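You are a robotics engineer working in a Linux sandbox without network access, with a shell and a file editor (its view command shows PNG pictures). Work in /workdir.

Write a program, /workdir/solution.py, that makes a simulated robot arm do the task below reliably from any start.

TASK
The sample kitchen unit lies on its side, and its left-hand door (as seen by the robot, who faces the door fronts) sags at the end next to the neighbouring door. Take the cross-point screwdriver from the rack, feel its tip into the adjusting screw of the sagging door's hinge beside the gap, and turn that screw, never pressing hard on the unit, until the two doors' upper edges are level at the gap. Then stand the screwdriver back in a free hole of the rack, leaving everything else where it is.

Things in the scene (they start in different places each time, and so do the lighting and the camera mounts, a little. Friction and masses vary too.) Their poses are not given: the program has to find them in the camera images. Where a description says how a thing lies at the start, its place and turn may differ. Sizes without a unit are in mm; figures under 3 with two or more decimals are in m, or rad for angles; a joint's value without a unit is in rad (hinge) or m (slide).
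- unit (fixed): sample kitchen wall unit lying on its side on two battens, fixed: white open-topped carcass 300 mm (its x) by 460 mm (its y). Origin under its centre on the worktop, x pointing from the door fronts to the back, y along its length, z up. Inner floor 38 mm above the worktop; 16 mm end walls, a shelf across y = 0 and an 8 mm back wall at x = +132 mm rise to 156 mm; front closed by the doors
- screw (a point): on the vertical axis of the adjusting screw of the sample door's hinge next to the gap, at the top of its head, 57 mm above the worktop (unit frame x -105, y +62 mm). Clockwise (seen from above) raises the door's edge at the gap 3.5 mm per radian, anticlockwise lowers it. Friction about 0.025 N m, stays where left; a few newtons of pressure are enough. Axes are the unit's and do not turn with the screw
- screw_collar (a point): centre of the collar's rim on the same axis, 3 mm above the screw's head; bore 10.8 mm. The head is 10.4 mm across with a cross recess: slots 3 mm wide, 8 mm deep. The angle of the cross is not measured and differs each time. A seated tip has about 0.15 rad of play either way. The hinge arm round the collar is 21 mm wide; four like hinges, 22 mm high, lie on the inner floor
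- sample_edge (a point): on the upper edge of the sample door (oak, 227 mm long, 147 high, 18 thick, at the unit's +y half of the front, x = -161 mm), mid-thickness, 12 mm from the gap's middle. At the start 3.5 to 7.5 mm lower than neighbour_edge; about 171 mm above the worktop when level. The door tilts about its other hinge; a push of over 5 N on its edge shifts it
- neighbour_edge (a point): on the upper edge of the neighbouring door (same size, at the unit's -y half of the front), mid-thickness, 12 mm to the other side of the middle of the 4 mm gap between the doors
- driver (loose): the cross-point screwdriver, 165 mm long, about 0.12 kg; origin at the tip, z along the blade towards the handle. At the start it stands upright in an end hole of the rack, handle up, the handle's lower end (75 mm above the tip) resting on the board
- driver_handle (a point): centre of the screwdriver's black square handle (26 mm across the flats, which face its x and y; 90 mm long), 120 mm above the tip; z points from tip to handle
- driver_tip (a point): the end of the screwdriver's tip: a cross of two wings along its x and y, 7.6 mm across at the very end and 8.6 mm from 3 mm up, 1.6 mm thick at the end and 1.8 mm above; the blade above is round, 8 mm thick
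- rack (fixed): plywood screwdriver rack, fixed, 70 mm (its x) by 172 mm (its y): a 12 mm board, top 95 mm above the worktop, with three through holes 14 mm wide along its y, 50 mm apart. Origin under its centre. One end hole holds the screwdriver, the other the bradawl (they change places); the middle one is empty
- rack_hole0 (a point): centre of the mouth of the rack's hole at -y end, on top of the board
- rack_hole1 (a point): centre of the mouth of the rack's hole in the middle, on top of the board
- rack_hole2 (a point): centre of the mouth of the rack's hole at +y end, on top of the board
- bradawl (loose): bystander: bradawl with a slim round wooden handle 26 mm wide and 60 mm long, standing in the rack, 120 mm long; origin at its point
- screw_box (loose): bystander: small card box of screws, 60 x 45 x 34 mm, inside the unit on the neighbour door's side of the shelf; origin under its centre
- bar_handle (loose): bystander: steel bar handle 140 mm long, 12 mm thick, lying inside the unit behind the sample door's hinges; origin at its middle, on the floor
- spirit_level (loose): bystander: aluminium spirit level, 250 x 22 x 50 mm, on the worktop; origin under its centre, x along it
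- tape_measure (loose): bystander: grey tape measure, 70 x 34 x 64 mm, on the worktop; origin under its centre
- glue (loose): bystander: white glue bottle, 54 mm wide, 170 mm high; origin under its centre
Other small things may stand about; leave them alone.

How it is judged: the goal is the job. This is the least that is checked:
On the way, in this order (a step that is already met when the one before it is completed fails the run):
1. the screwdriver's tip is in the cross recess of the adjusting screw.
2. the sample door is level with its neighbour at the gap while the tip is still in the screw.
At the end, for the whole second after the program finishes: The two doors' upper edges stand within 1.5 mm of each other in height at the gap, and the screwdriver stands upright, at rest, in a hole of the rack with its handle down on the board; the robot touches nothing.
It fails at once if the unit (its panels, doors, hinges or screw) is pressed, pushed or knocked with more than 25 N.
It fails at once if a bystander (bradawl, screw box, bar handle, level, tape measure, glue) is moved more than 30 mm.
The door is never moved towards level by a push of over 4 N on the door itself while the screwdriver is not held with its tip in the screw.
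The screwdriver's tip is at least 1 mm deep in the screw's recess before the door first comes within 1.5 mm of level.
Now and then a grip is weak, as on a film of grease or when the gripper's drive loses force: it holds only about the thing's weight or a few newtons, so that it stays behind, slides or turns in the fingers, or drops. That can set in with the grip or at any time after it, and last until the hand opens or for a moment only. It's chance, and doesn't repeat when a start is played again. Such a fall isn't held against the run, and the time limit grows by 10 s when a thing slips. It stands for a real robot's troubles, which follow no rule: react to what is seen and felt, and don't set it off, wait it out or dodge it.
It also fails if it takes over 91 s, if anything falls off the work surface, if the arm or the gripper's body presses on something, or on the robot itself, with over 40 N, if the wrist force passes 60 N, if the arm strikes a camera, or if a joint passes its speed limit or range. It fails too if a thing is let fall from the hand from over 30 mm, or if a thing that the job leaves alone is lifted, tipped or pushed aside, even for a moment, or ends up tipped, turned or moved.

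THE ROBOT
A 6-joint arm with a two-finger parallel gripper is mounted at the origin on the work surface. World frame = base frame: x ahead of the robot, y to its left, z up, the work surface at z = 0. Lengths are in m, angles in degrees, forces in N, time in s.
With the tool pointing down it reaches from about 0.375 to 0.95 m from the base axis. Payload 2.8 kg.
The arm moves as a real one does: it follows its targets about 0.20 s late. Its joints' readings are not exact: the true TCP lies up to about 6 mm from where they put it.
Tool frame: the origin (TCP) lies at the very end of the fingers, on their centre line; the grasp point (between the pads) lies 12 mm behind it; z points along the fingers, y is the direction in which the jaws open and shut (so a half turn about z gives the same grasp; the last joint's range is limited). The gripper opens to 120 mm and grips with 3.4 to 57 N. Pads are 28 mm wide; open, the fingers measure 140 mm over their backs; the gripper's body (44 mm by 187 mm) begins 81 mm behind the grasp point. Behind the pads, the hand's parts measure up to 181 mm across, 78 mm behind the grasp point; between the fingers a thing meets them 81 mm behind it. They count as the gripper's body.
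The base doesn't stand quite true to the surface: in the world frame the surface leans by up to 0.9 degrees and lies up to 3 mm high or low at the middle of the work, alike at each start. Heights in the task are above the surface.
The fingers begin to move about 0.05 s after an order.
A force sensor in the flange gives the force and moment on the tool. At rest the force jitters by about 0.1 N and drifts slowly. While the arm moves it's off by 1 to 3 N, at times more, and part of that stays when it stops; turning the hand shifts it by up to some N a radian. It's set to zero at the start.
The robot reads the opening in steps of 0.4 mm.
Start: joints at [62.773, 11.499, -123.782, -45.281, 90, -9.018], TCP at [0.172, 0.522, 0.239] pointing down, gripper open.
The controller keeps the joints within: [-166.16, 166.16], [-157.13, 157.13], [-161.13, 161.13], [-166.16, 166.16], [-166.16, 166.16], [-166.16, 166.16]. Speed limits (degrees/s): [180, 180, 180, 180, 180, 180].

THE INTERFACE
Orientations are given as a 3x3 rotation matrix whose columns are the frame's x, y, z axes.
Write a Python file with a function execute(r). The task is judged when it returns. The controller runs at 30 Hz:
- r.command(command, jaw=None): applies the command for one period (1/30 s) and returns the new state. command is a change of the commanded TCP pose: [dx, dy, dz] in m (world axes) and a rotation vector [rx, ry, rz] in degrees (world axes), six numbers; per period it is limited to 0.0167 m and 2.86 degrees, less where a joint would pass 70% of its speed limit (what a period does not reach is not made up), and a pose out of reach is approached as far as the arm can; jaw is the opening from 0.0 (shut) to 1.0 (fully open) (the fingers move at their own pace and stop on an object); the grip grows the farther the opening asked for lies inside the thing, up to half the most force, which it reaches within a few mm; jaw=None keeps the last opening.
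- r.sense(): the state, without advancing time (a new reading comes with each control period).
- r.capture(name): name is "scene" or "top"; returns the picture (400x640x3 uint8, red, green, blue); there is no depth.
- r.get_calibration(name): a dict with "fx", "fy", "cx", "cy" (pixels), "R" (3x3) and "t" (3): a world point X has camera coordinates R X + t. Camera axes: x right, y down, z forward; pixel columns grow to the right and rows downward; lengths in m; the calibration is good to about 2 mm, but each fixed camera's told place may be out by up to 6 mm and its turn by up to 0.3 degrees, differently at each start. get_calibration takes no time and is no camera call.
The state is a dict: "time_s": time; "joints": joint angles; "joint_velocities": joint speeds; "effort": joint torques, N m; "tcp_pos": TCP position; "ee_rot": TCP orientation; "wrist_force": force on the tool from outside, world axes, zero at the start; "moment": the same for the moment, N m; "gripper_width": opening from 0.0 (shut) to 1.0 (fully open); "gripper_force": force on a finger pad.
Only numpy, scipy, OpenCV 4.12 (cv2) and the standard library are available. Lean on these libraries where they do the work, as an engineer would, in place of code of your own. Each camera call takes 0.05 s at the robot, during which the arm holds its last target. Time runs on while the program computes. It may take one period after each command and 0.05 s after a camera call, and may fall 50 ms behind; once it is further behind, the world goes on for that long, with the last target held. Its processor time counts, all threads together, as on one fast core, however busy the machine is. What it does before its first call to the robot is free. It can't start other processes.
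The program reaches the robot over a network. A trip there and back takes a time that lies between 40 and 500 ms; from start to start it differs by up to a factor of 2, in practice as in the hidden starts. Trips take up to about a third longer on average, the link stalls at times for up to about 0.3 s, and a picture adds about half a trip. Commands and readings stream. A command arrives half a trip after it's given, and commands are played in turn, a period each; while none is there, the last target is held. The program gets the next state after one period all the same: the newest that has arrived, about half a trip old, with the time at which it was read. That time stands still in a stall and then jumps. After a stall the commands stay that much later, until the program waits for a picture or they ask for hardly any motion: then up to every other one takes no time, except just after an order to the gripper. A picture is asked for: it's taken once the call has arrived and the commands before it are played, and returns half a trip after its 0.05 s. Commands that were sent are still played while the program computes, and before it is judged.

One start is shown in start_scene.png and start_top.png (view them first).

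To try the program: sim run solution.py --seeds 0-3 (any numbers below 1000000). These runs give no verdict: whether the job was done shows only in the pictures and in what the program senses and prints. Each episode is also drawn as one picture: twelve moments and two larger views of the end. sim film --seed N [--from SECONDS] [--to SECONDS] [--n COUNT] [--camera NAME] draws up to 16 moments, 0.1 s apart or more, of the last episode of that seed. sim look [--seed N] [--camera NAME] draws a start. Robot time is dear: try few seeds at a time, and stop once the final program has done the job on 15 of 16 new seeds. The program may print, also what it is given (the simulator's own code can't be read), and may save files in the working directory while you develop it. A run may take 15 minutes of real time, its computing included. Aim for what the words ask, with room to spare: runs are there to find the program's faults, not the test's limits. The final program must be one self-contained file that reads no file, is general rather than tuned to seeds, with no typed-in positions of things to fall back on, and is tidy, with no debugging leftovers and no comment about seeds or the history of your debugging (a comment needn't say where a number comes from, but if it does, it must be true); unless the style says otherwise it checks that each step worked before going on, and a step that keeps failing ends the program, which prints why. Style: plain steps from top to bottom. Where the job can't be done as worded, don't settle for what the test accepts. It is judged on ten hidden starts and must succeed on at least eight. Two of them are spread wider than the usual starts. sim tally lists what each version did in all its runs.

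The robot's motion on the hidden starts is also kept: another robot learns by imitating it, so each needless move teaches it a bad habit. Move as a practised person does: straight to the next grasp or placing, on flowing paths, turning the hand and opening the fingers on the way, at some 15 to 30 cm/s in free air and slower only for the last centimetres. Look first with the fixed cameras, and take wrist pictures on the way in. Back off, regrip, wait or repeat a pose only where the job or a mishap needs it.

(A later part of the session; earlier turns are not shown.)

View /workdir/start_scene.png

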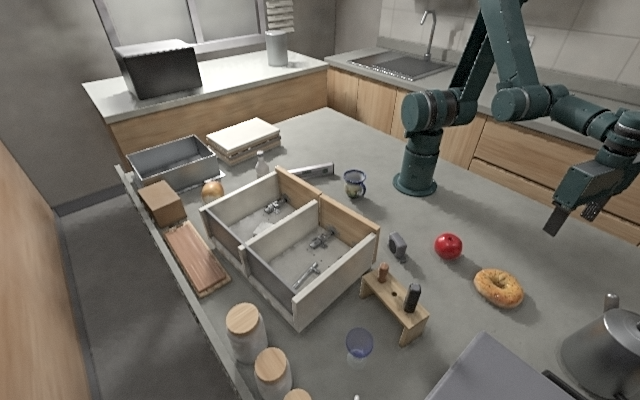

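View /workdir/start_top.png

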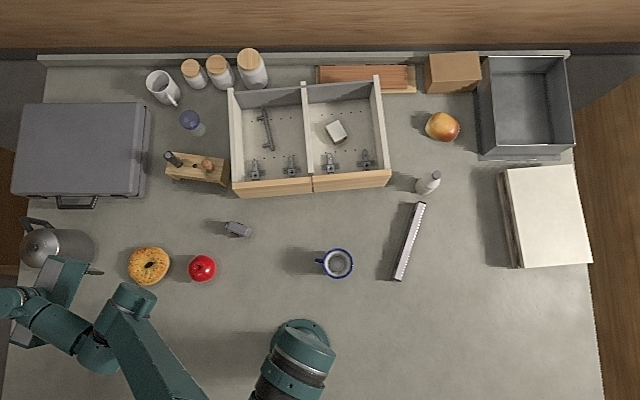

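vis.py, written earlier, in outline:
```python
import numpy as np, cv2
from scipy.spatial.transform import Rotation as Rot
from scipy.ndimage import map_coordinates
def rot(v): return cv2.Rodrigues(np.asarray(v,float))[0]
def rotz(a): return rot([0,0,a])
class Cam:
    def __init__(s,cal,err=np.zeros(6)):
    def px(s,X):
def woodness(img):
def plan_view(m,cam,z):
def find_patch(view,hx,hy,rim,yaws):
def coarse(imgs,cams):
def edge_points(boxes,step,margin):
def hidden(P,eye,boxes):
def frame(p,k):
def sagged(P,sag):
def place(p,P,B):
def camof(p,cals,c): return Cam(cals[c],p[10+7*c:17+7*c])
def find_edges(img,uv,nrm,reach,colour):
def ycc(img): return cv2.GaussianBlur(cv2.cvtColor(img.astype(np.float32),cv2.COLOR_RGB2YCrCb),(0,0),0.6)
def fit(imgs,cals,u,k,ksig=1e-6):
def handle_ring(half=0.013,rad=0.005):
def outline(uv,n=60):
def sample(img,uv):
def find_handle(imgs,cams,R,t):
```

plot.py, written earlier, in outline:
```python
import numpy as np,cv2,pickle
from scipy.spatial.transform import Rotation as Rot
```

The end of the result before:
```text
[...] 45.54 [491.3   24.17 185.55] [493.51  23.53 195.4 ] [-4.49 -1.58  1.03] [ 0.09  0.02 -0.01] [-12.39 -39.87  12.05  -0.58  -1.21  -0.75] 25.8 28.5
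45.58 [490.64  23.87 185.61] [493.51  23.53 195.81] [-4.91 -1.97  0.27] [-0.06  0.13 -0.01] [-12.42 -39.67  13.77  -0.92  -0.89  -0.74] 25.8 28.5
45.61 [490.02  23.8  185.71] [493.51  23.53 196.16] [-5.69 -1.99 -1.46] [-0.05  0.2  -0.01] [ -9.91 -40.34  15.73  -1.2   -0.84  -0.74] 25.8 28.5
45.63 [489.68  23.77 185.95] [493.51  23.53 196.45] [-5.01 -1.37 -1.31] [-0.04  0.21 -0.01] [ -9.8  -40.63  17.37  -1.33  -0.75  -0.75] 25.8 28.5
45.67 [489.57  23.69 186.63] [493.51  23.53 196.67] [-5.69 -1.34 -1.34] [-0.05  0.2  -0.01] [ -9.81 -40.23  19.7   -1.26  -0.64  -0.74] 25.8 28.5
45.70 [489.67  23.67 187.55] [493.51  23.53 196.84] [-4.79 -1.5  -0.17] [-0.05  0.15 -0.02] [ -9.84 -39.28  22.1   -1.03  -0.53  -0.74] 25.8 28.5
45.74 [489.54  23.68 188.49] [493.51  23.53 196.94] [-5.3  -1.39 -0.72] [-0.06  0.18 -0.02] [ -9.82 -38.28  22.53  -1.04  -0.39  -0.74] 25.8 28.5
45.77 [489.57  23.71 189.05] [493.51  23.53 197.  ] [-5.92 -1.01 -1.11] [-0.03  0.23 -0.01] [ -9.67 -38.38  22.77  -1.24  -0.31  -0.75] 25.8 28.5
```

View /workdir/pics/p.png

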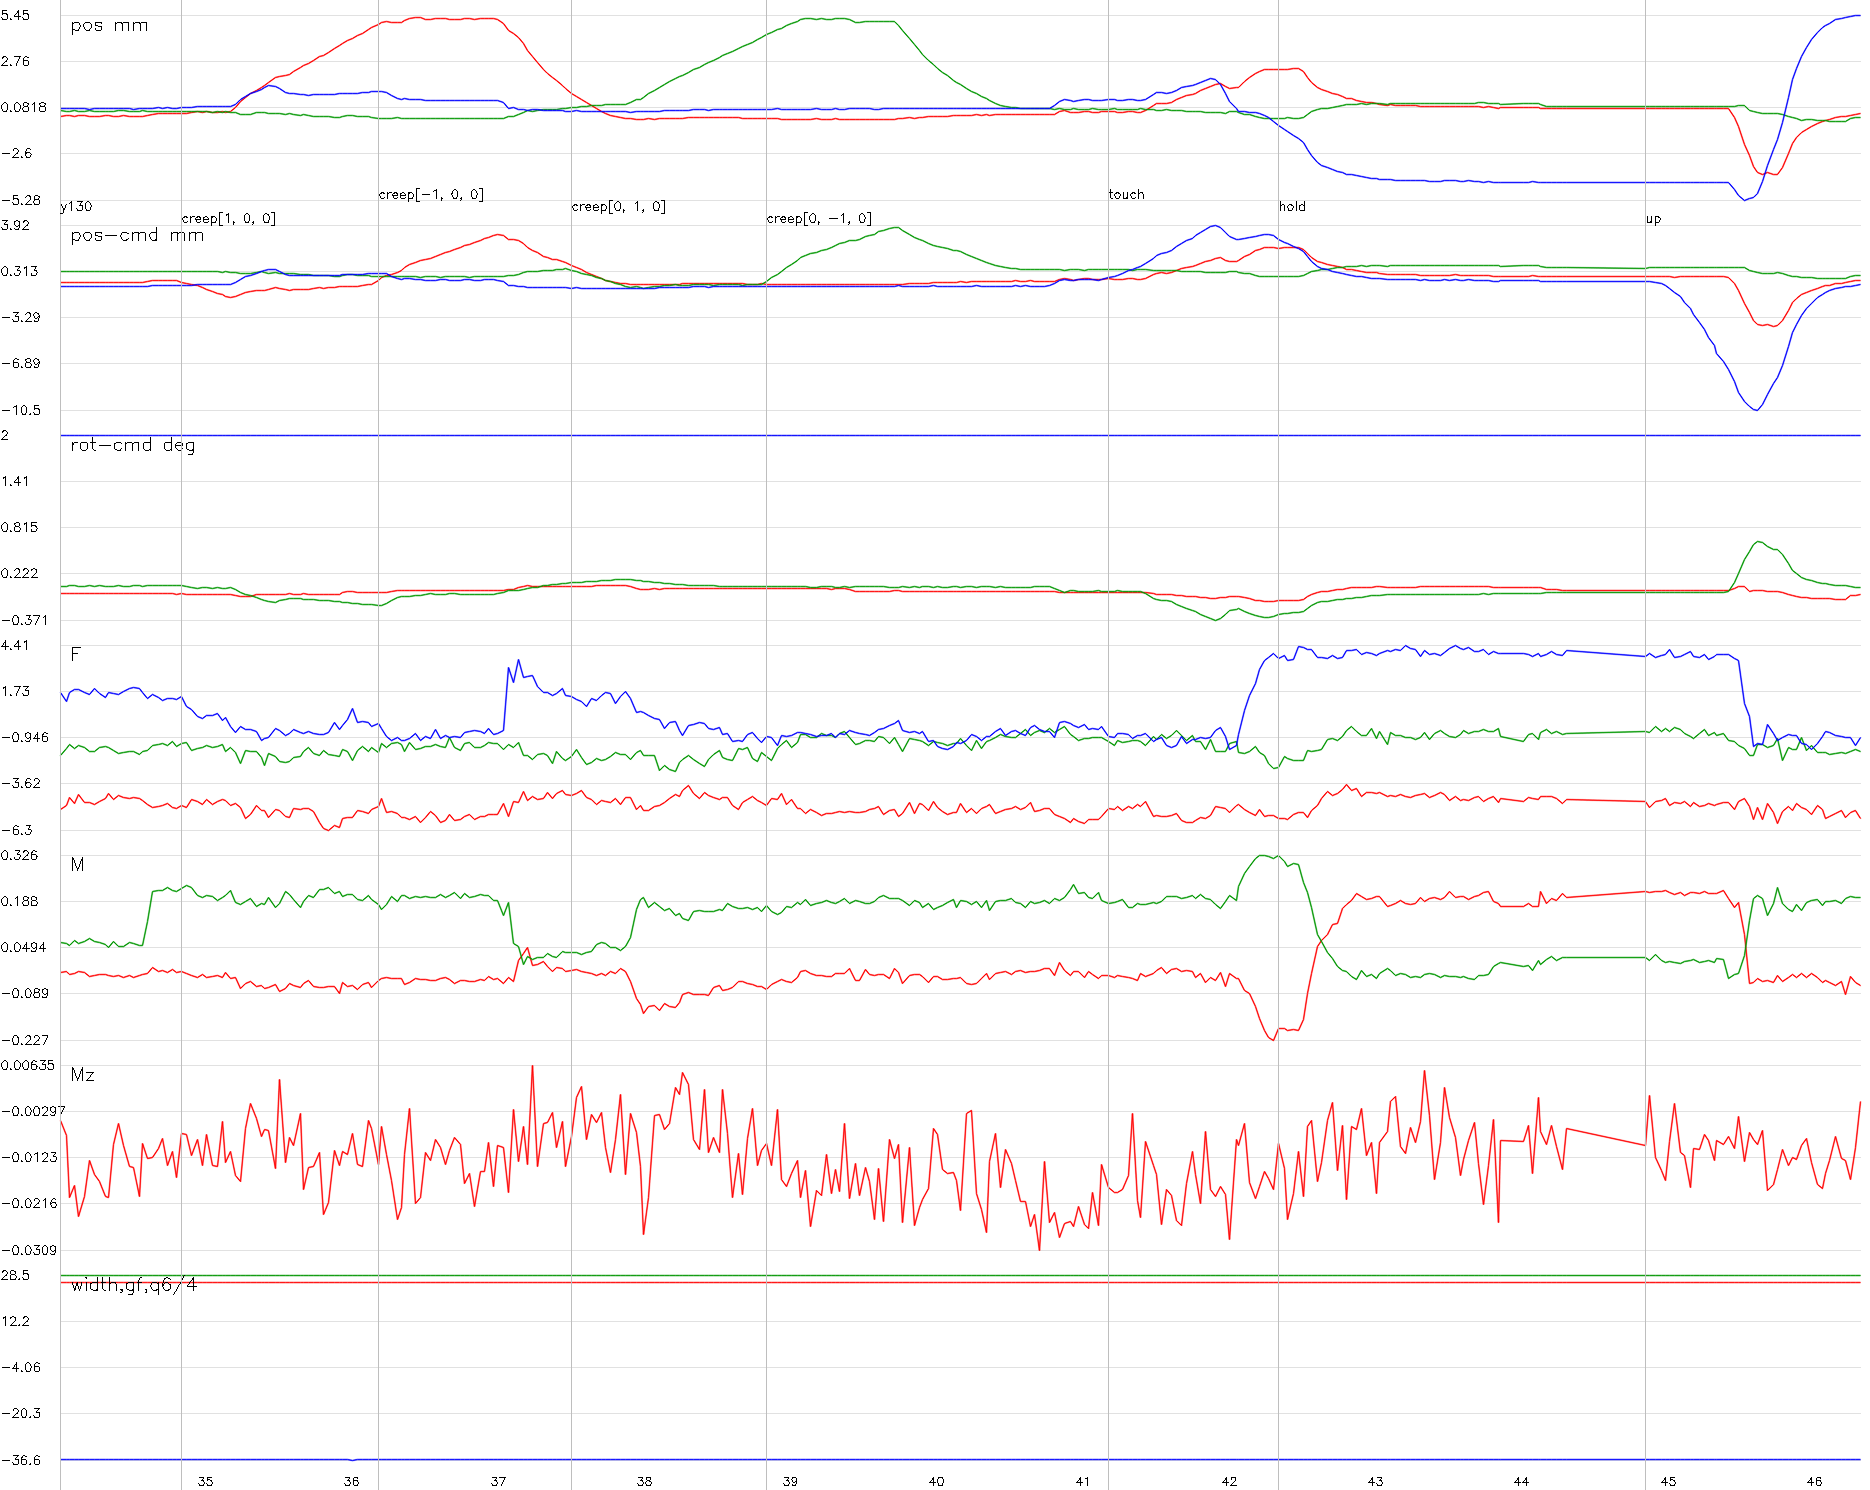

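```bash
cd /workdir; cat >> vis.py <<'E'
def fit_edges(Y,project,p0,sig,reaches):
    # project(p) -> per camera (n,2,2): point and a point 1 mm along the edge
    p=p0.copy()
    for reach in reaches:
        N,O,W=[],[],[]; seg=project(p)
        for img,s in zip(Y,seg):
            t=s[:,1]-s[:,0]; l=np.linalg.norm(t,axis=1); n=t[:,::-1]*[1,-1]/l[:,None]
            o,w=find_edges(img,s[:,0],n,reach,2 if reach>2 else 1); N.append(n);O.append(o);W.append(w*np.clip(l*4,0,1))
        N,O,W=np.vstack(N),np.concatenate(O),np.concatenate(W); uv=np.vstack(seg)[:,0]
        J=np.stack([((np.vstack(project(p+e*1e-5))[:,0]-uv)*N).sum(1)/1e-5 for e in np.eye(len(p))],1); d=np.zeros(len(p))
        for _ in range(6):
            w=W/(1+((O-J@d)/(0.2*reach))**2)/(0.4*reach)**2
            d=np.linalg.solve(J.T@(J*w[:,None])+np.diag(sig**-2),J.T@(w*O)+(p0-p)/sig**2)
        p=p+d
    return p,O-J@d,W,project(p)
def fit_hand(imgs,cams,s,dims,free=1e-6):
    R,t=s['ee_rot'],s['tcp_pos']; box=np.array([[-dims[0],dims[0],-dims[1],dims[1],-dims[3],-dims[2]]])
    S=[]
    for ax in range(3):
        o=[k for k in range(3) if k!=ax]; n=int((box[0,2*ax+1]-box[0,2*ax])/.003)
        for i in(-1,1):
            for j in(-1,1):
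                q=np.zeros((n-3,2,3)); q[...,ax]=np.linspace(-1,1,n+1)[2:-2,None]+[0,2/n/3]; q[...,o[0]]=i;q[...,o[1]]=j;S.append(q)
    S=np.vstack(S); sc=lambda S,d:S*[d[0],d[1],(d[3]-d[2])/2]-[0,0,(d[3]+d[2])/2]
    A=rotz(np.radians(s['joints'][0])); arm=np.array([[-.04,.04,-.04,.04,.17,.33],[-.2,0,-.045,.045,.23,.32],[-.5,-.15,-.2,.045,.23,.6]]); sets=[]
    for cam in cams:
        P=sc(S,dims)[:,0]; v=~hidden(P,(cam.pos-t)@R,np.vstack([box,[-.015,.015,-.04,.04,-.1,0]]))&~hidden(P@R.T@A,(cam.pos-t)@A,arm); sets.append(S[v])
    c=np.array([0,0,.13])
    def project(p): return [cam.px((sc(q,dims+p[6:])@R.T-c)@rot(p[3:6]).T+c+t+p[:3]) for cam,q in zip(cams,sets)]
    return fit_edges([ycc(i) for i in imgs],project,np.zeros(10),np.r_[[.005]*3,[.006]*3,[free]*4],(4,3,2.5,2,1.5,1.5))
def draw(imgs,seg,res,k=4,size=(400,480)):
    n=0;row=[]
    for img,s in zip(imgs,seg):
        uv=s[:,0]; o=(uv.min(0)+uv.max(0))/2-np.array(size)/2/k; im=cv2.warpAffine(img[...,::-1],np.array([[k,0,-k*o[0]],[0,k,-k*o[1]]]),size,flags=cv2.INTER_CUBIC)
        im=(255*(im/255)**.7).astype(np.uint8)
        for a,r in zip(uv,res[n:]): cv2.circle(im,tuple(np.round((a-o)*k).astype(int)),1,(0,255,0) if abs(r)<.5 else (0,0,255),-1)
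        n+=len(uv);row.append(im)
    return np.hstack(row)
E
cat > t6.py <<'E'
from vis import *; from plot import *
np.set_printoptions(precision=1,suppress=True,linewidth=200)
d=pickle.load(open('data/e1_88595.pkl','rb')); T=[]; cams=[camof(d['p'],d['cals'],c) for c in(0,1)]
for q in d['pics'][1:]:
    imgs=[q['top'],q['scene']]; p,res,W,seg=fit_hand(imgs,cams,q['s'],np.array([.022,.0935,.093,.167]),.003); print(q['tag'],p*1e3,np.mean(abs(res)<.5)); T.append(draw(imgs,seg,res))
cv2.imwrite('pics/h.png',np.vstack([np.hstack([T[i],T[j]]) for i,j in((0,3),(4,5),(6,7))]))
from scipy.optimize import least_squares
L=d['log']; Q=np.radians([l['joints'] for l in L]); P=np.array([l['tcp_pos'] for l in L]); Rz=np.array([l['ee_rot'][:,2] for l in L])
r=P[:,0]*np.cos(Q[:,0])+P[:,1]*np.sin(Q[:,0]); y=-P[:,0]*np.sin(Q[:,0])+P[:,1]*np.cos(Q[:,0]); a=Q[:,1];b=a-Q[:,2];c=b+Q[:,3]-np.pi/2
w=P[:,2]+1j*r; A=np.c_[np.ones(len(a)),np.exp(1j*a),np.exp(1j*b),np.exp(1j*c)-1]; k=np.linalg.lstsq(A,w,rcond=None)[0]; print(k*1e3,np.std(A@k-w)*1e3,np.polyfit(Q[:,4]-np.pi/2,y,1)*1e3)
E
python3 t6.py
```

View /workdir/pics/h.png

```text
Traceback (most recent call last):
  File "/workdir/t6.py", line 5, in <module>
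    imgs=[q['top'],q['scene']]; p,res,W,seg=fit_hand(imgs,cams,q['s'],np.array([.022,.0935,.093,.167]),.003); print(q['tag'],p*1e3,np.mean(abs(res)<.5)); T.append(draw(imgs,seg,res))
                                            ~~~~~~~~^^^^^^^^^^^^^^^^^^^^^^^^^^^^^^^^^^^^^^^^^^^^^^^^^^^^^^^^
  File "/workdir/vis.py", line 169, in fit_hand
    return fit_edges([ycc(i) for i in imgs],project,np.zeros(10),np.r_[[.005]*3,[.006]*3,[free]*4],(4,3,2.5,2,1.5,1.5))
  File "/workdir/vis.py", line 147, in fit_edges
    o,w=find_edges(img,s[:,0],n,reach,2 if reach>2 else 1); N.append(n);O.append(o);W.append(w*np.clip(l*4,0,1))
        ~~~~~~~~~~^^^^^^^^^^^^^^^^^^^^^^^^^^^^^^^^^^^^^^^^
  File "/workdir/vis.py", line 78, in find_edges
    pr=cv2.remap(img,q[...,0],q[...,1],cv2.INTER_CUBIC)
cv2.error: OpenCV(4.12.0) /io/opencv/modules/imgproc/src/imgwarp.cpp:1703: error: (-215:Assertion failed) !_map1.empty() in function 'remap'
```

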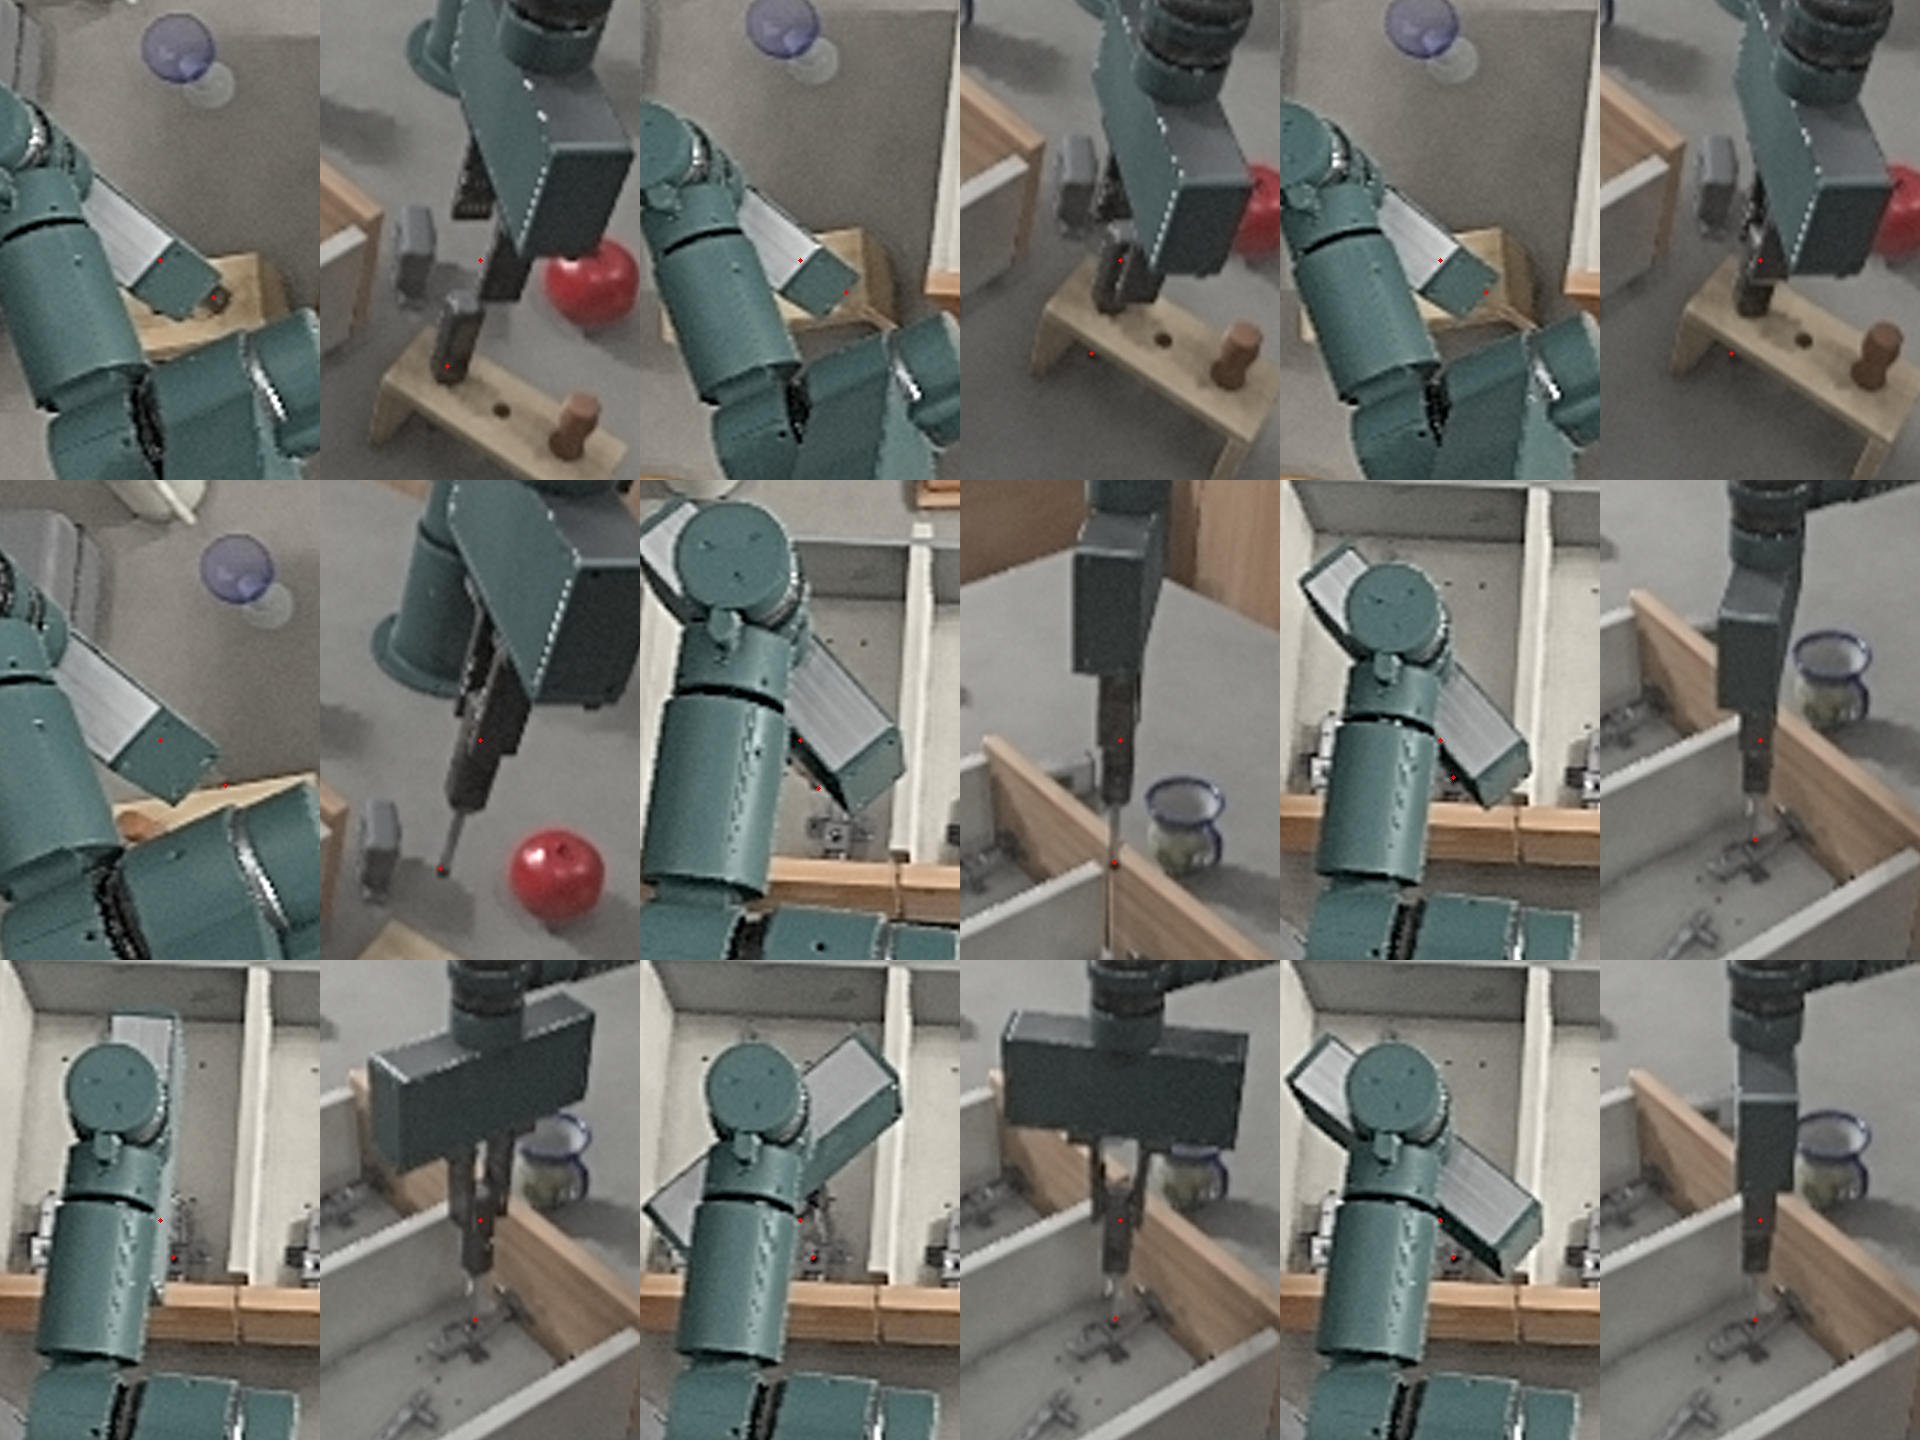

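```bash
cd /workdir; sed -i 's/,\[-.5,-.15,-.2,.045,.23,.6\]//; s/\[-.04,.04,-.04,.04,.17,.33\],\[-.2,0,-.045,.045,.23,.32\]/[-.033,.033,-.033,.033,.168,.31],[-.2,0,-.036,.036,.24,.31]/' vis.py; python3 t6.py
```

View /workdir/pics/h.png

```text
hover [-5.  -2.9  2.7  4.6  3.3  5.8  0.1 -0.2  4.9 -3.9] 0.6533742331288344
down [ 1.4  2.  12.9  0.7  0.   1.6 -0.4 -3.7 -2.6  7.2] 0.7870370370370371
close [ 1.   2.1 12.2  1.2 -1.9  2.6 -0.3 -4.1 -2.7  7.1] 0.7015384615384616
lift [-5.4 -3.6 -0.9  3.6  0.7  5.6  0.2 -0.3  0.7 -1. ] 0.6253776435045317
carry [ 3.   1.6 14.5  2.3 -0.8 -7.9 -1.   1.3  2.   3.2] 0.7070707070707071
above [ 2.4 -0.9 12.8  3.   1.5 -3.8 -0.4 -3.9 -1.6  6.2] 0.7838709677419354
y85 [ 5.1  1.4  1.6  0.4 -0.  -1.1 -0.9 -0.6  1.2 -0.6] 0.6466666666666666
y40 [ 6.3  3.3  1.2 -5.5 -1.3  0.6  1.3 -1.3  5.3 -4.8] 0.7091503267973857
y-50 [ 2.1  0.  11.4 -1.4  1.7 -2.8 -0.9 -2.5  1.2  2.9] 0.7832817337461301
hold [ 1.7 -0.7 12.8  2.2 -0.4 -1.4 -0.9 -3.4 -1.3  5.8] 0.7732919254658385
[  89.8+200.j   419.3  +0.j   369.   +0.j  -240.1+199.9j] 8.029511379726466e-05 [240.1  86.2]
```

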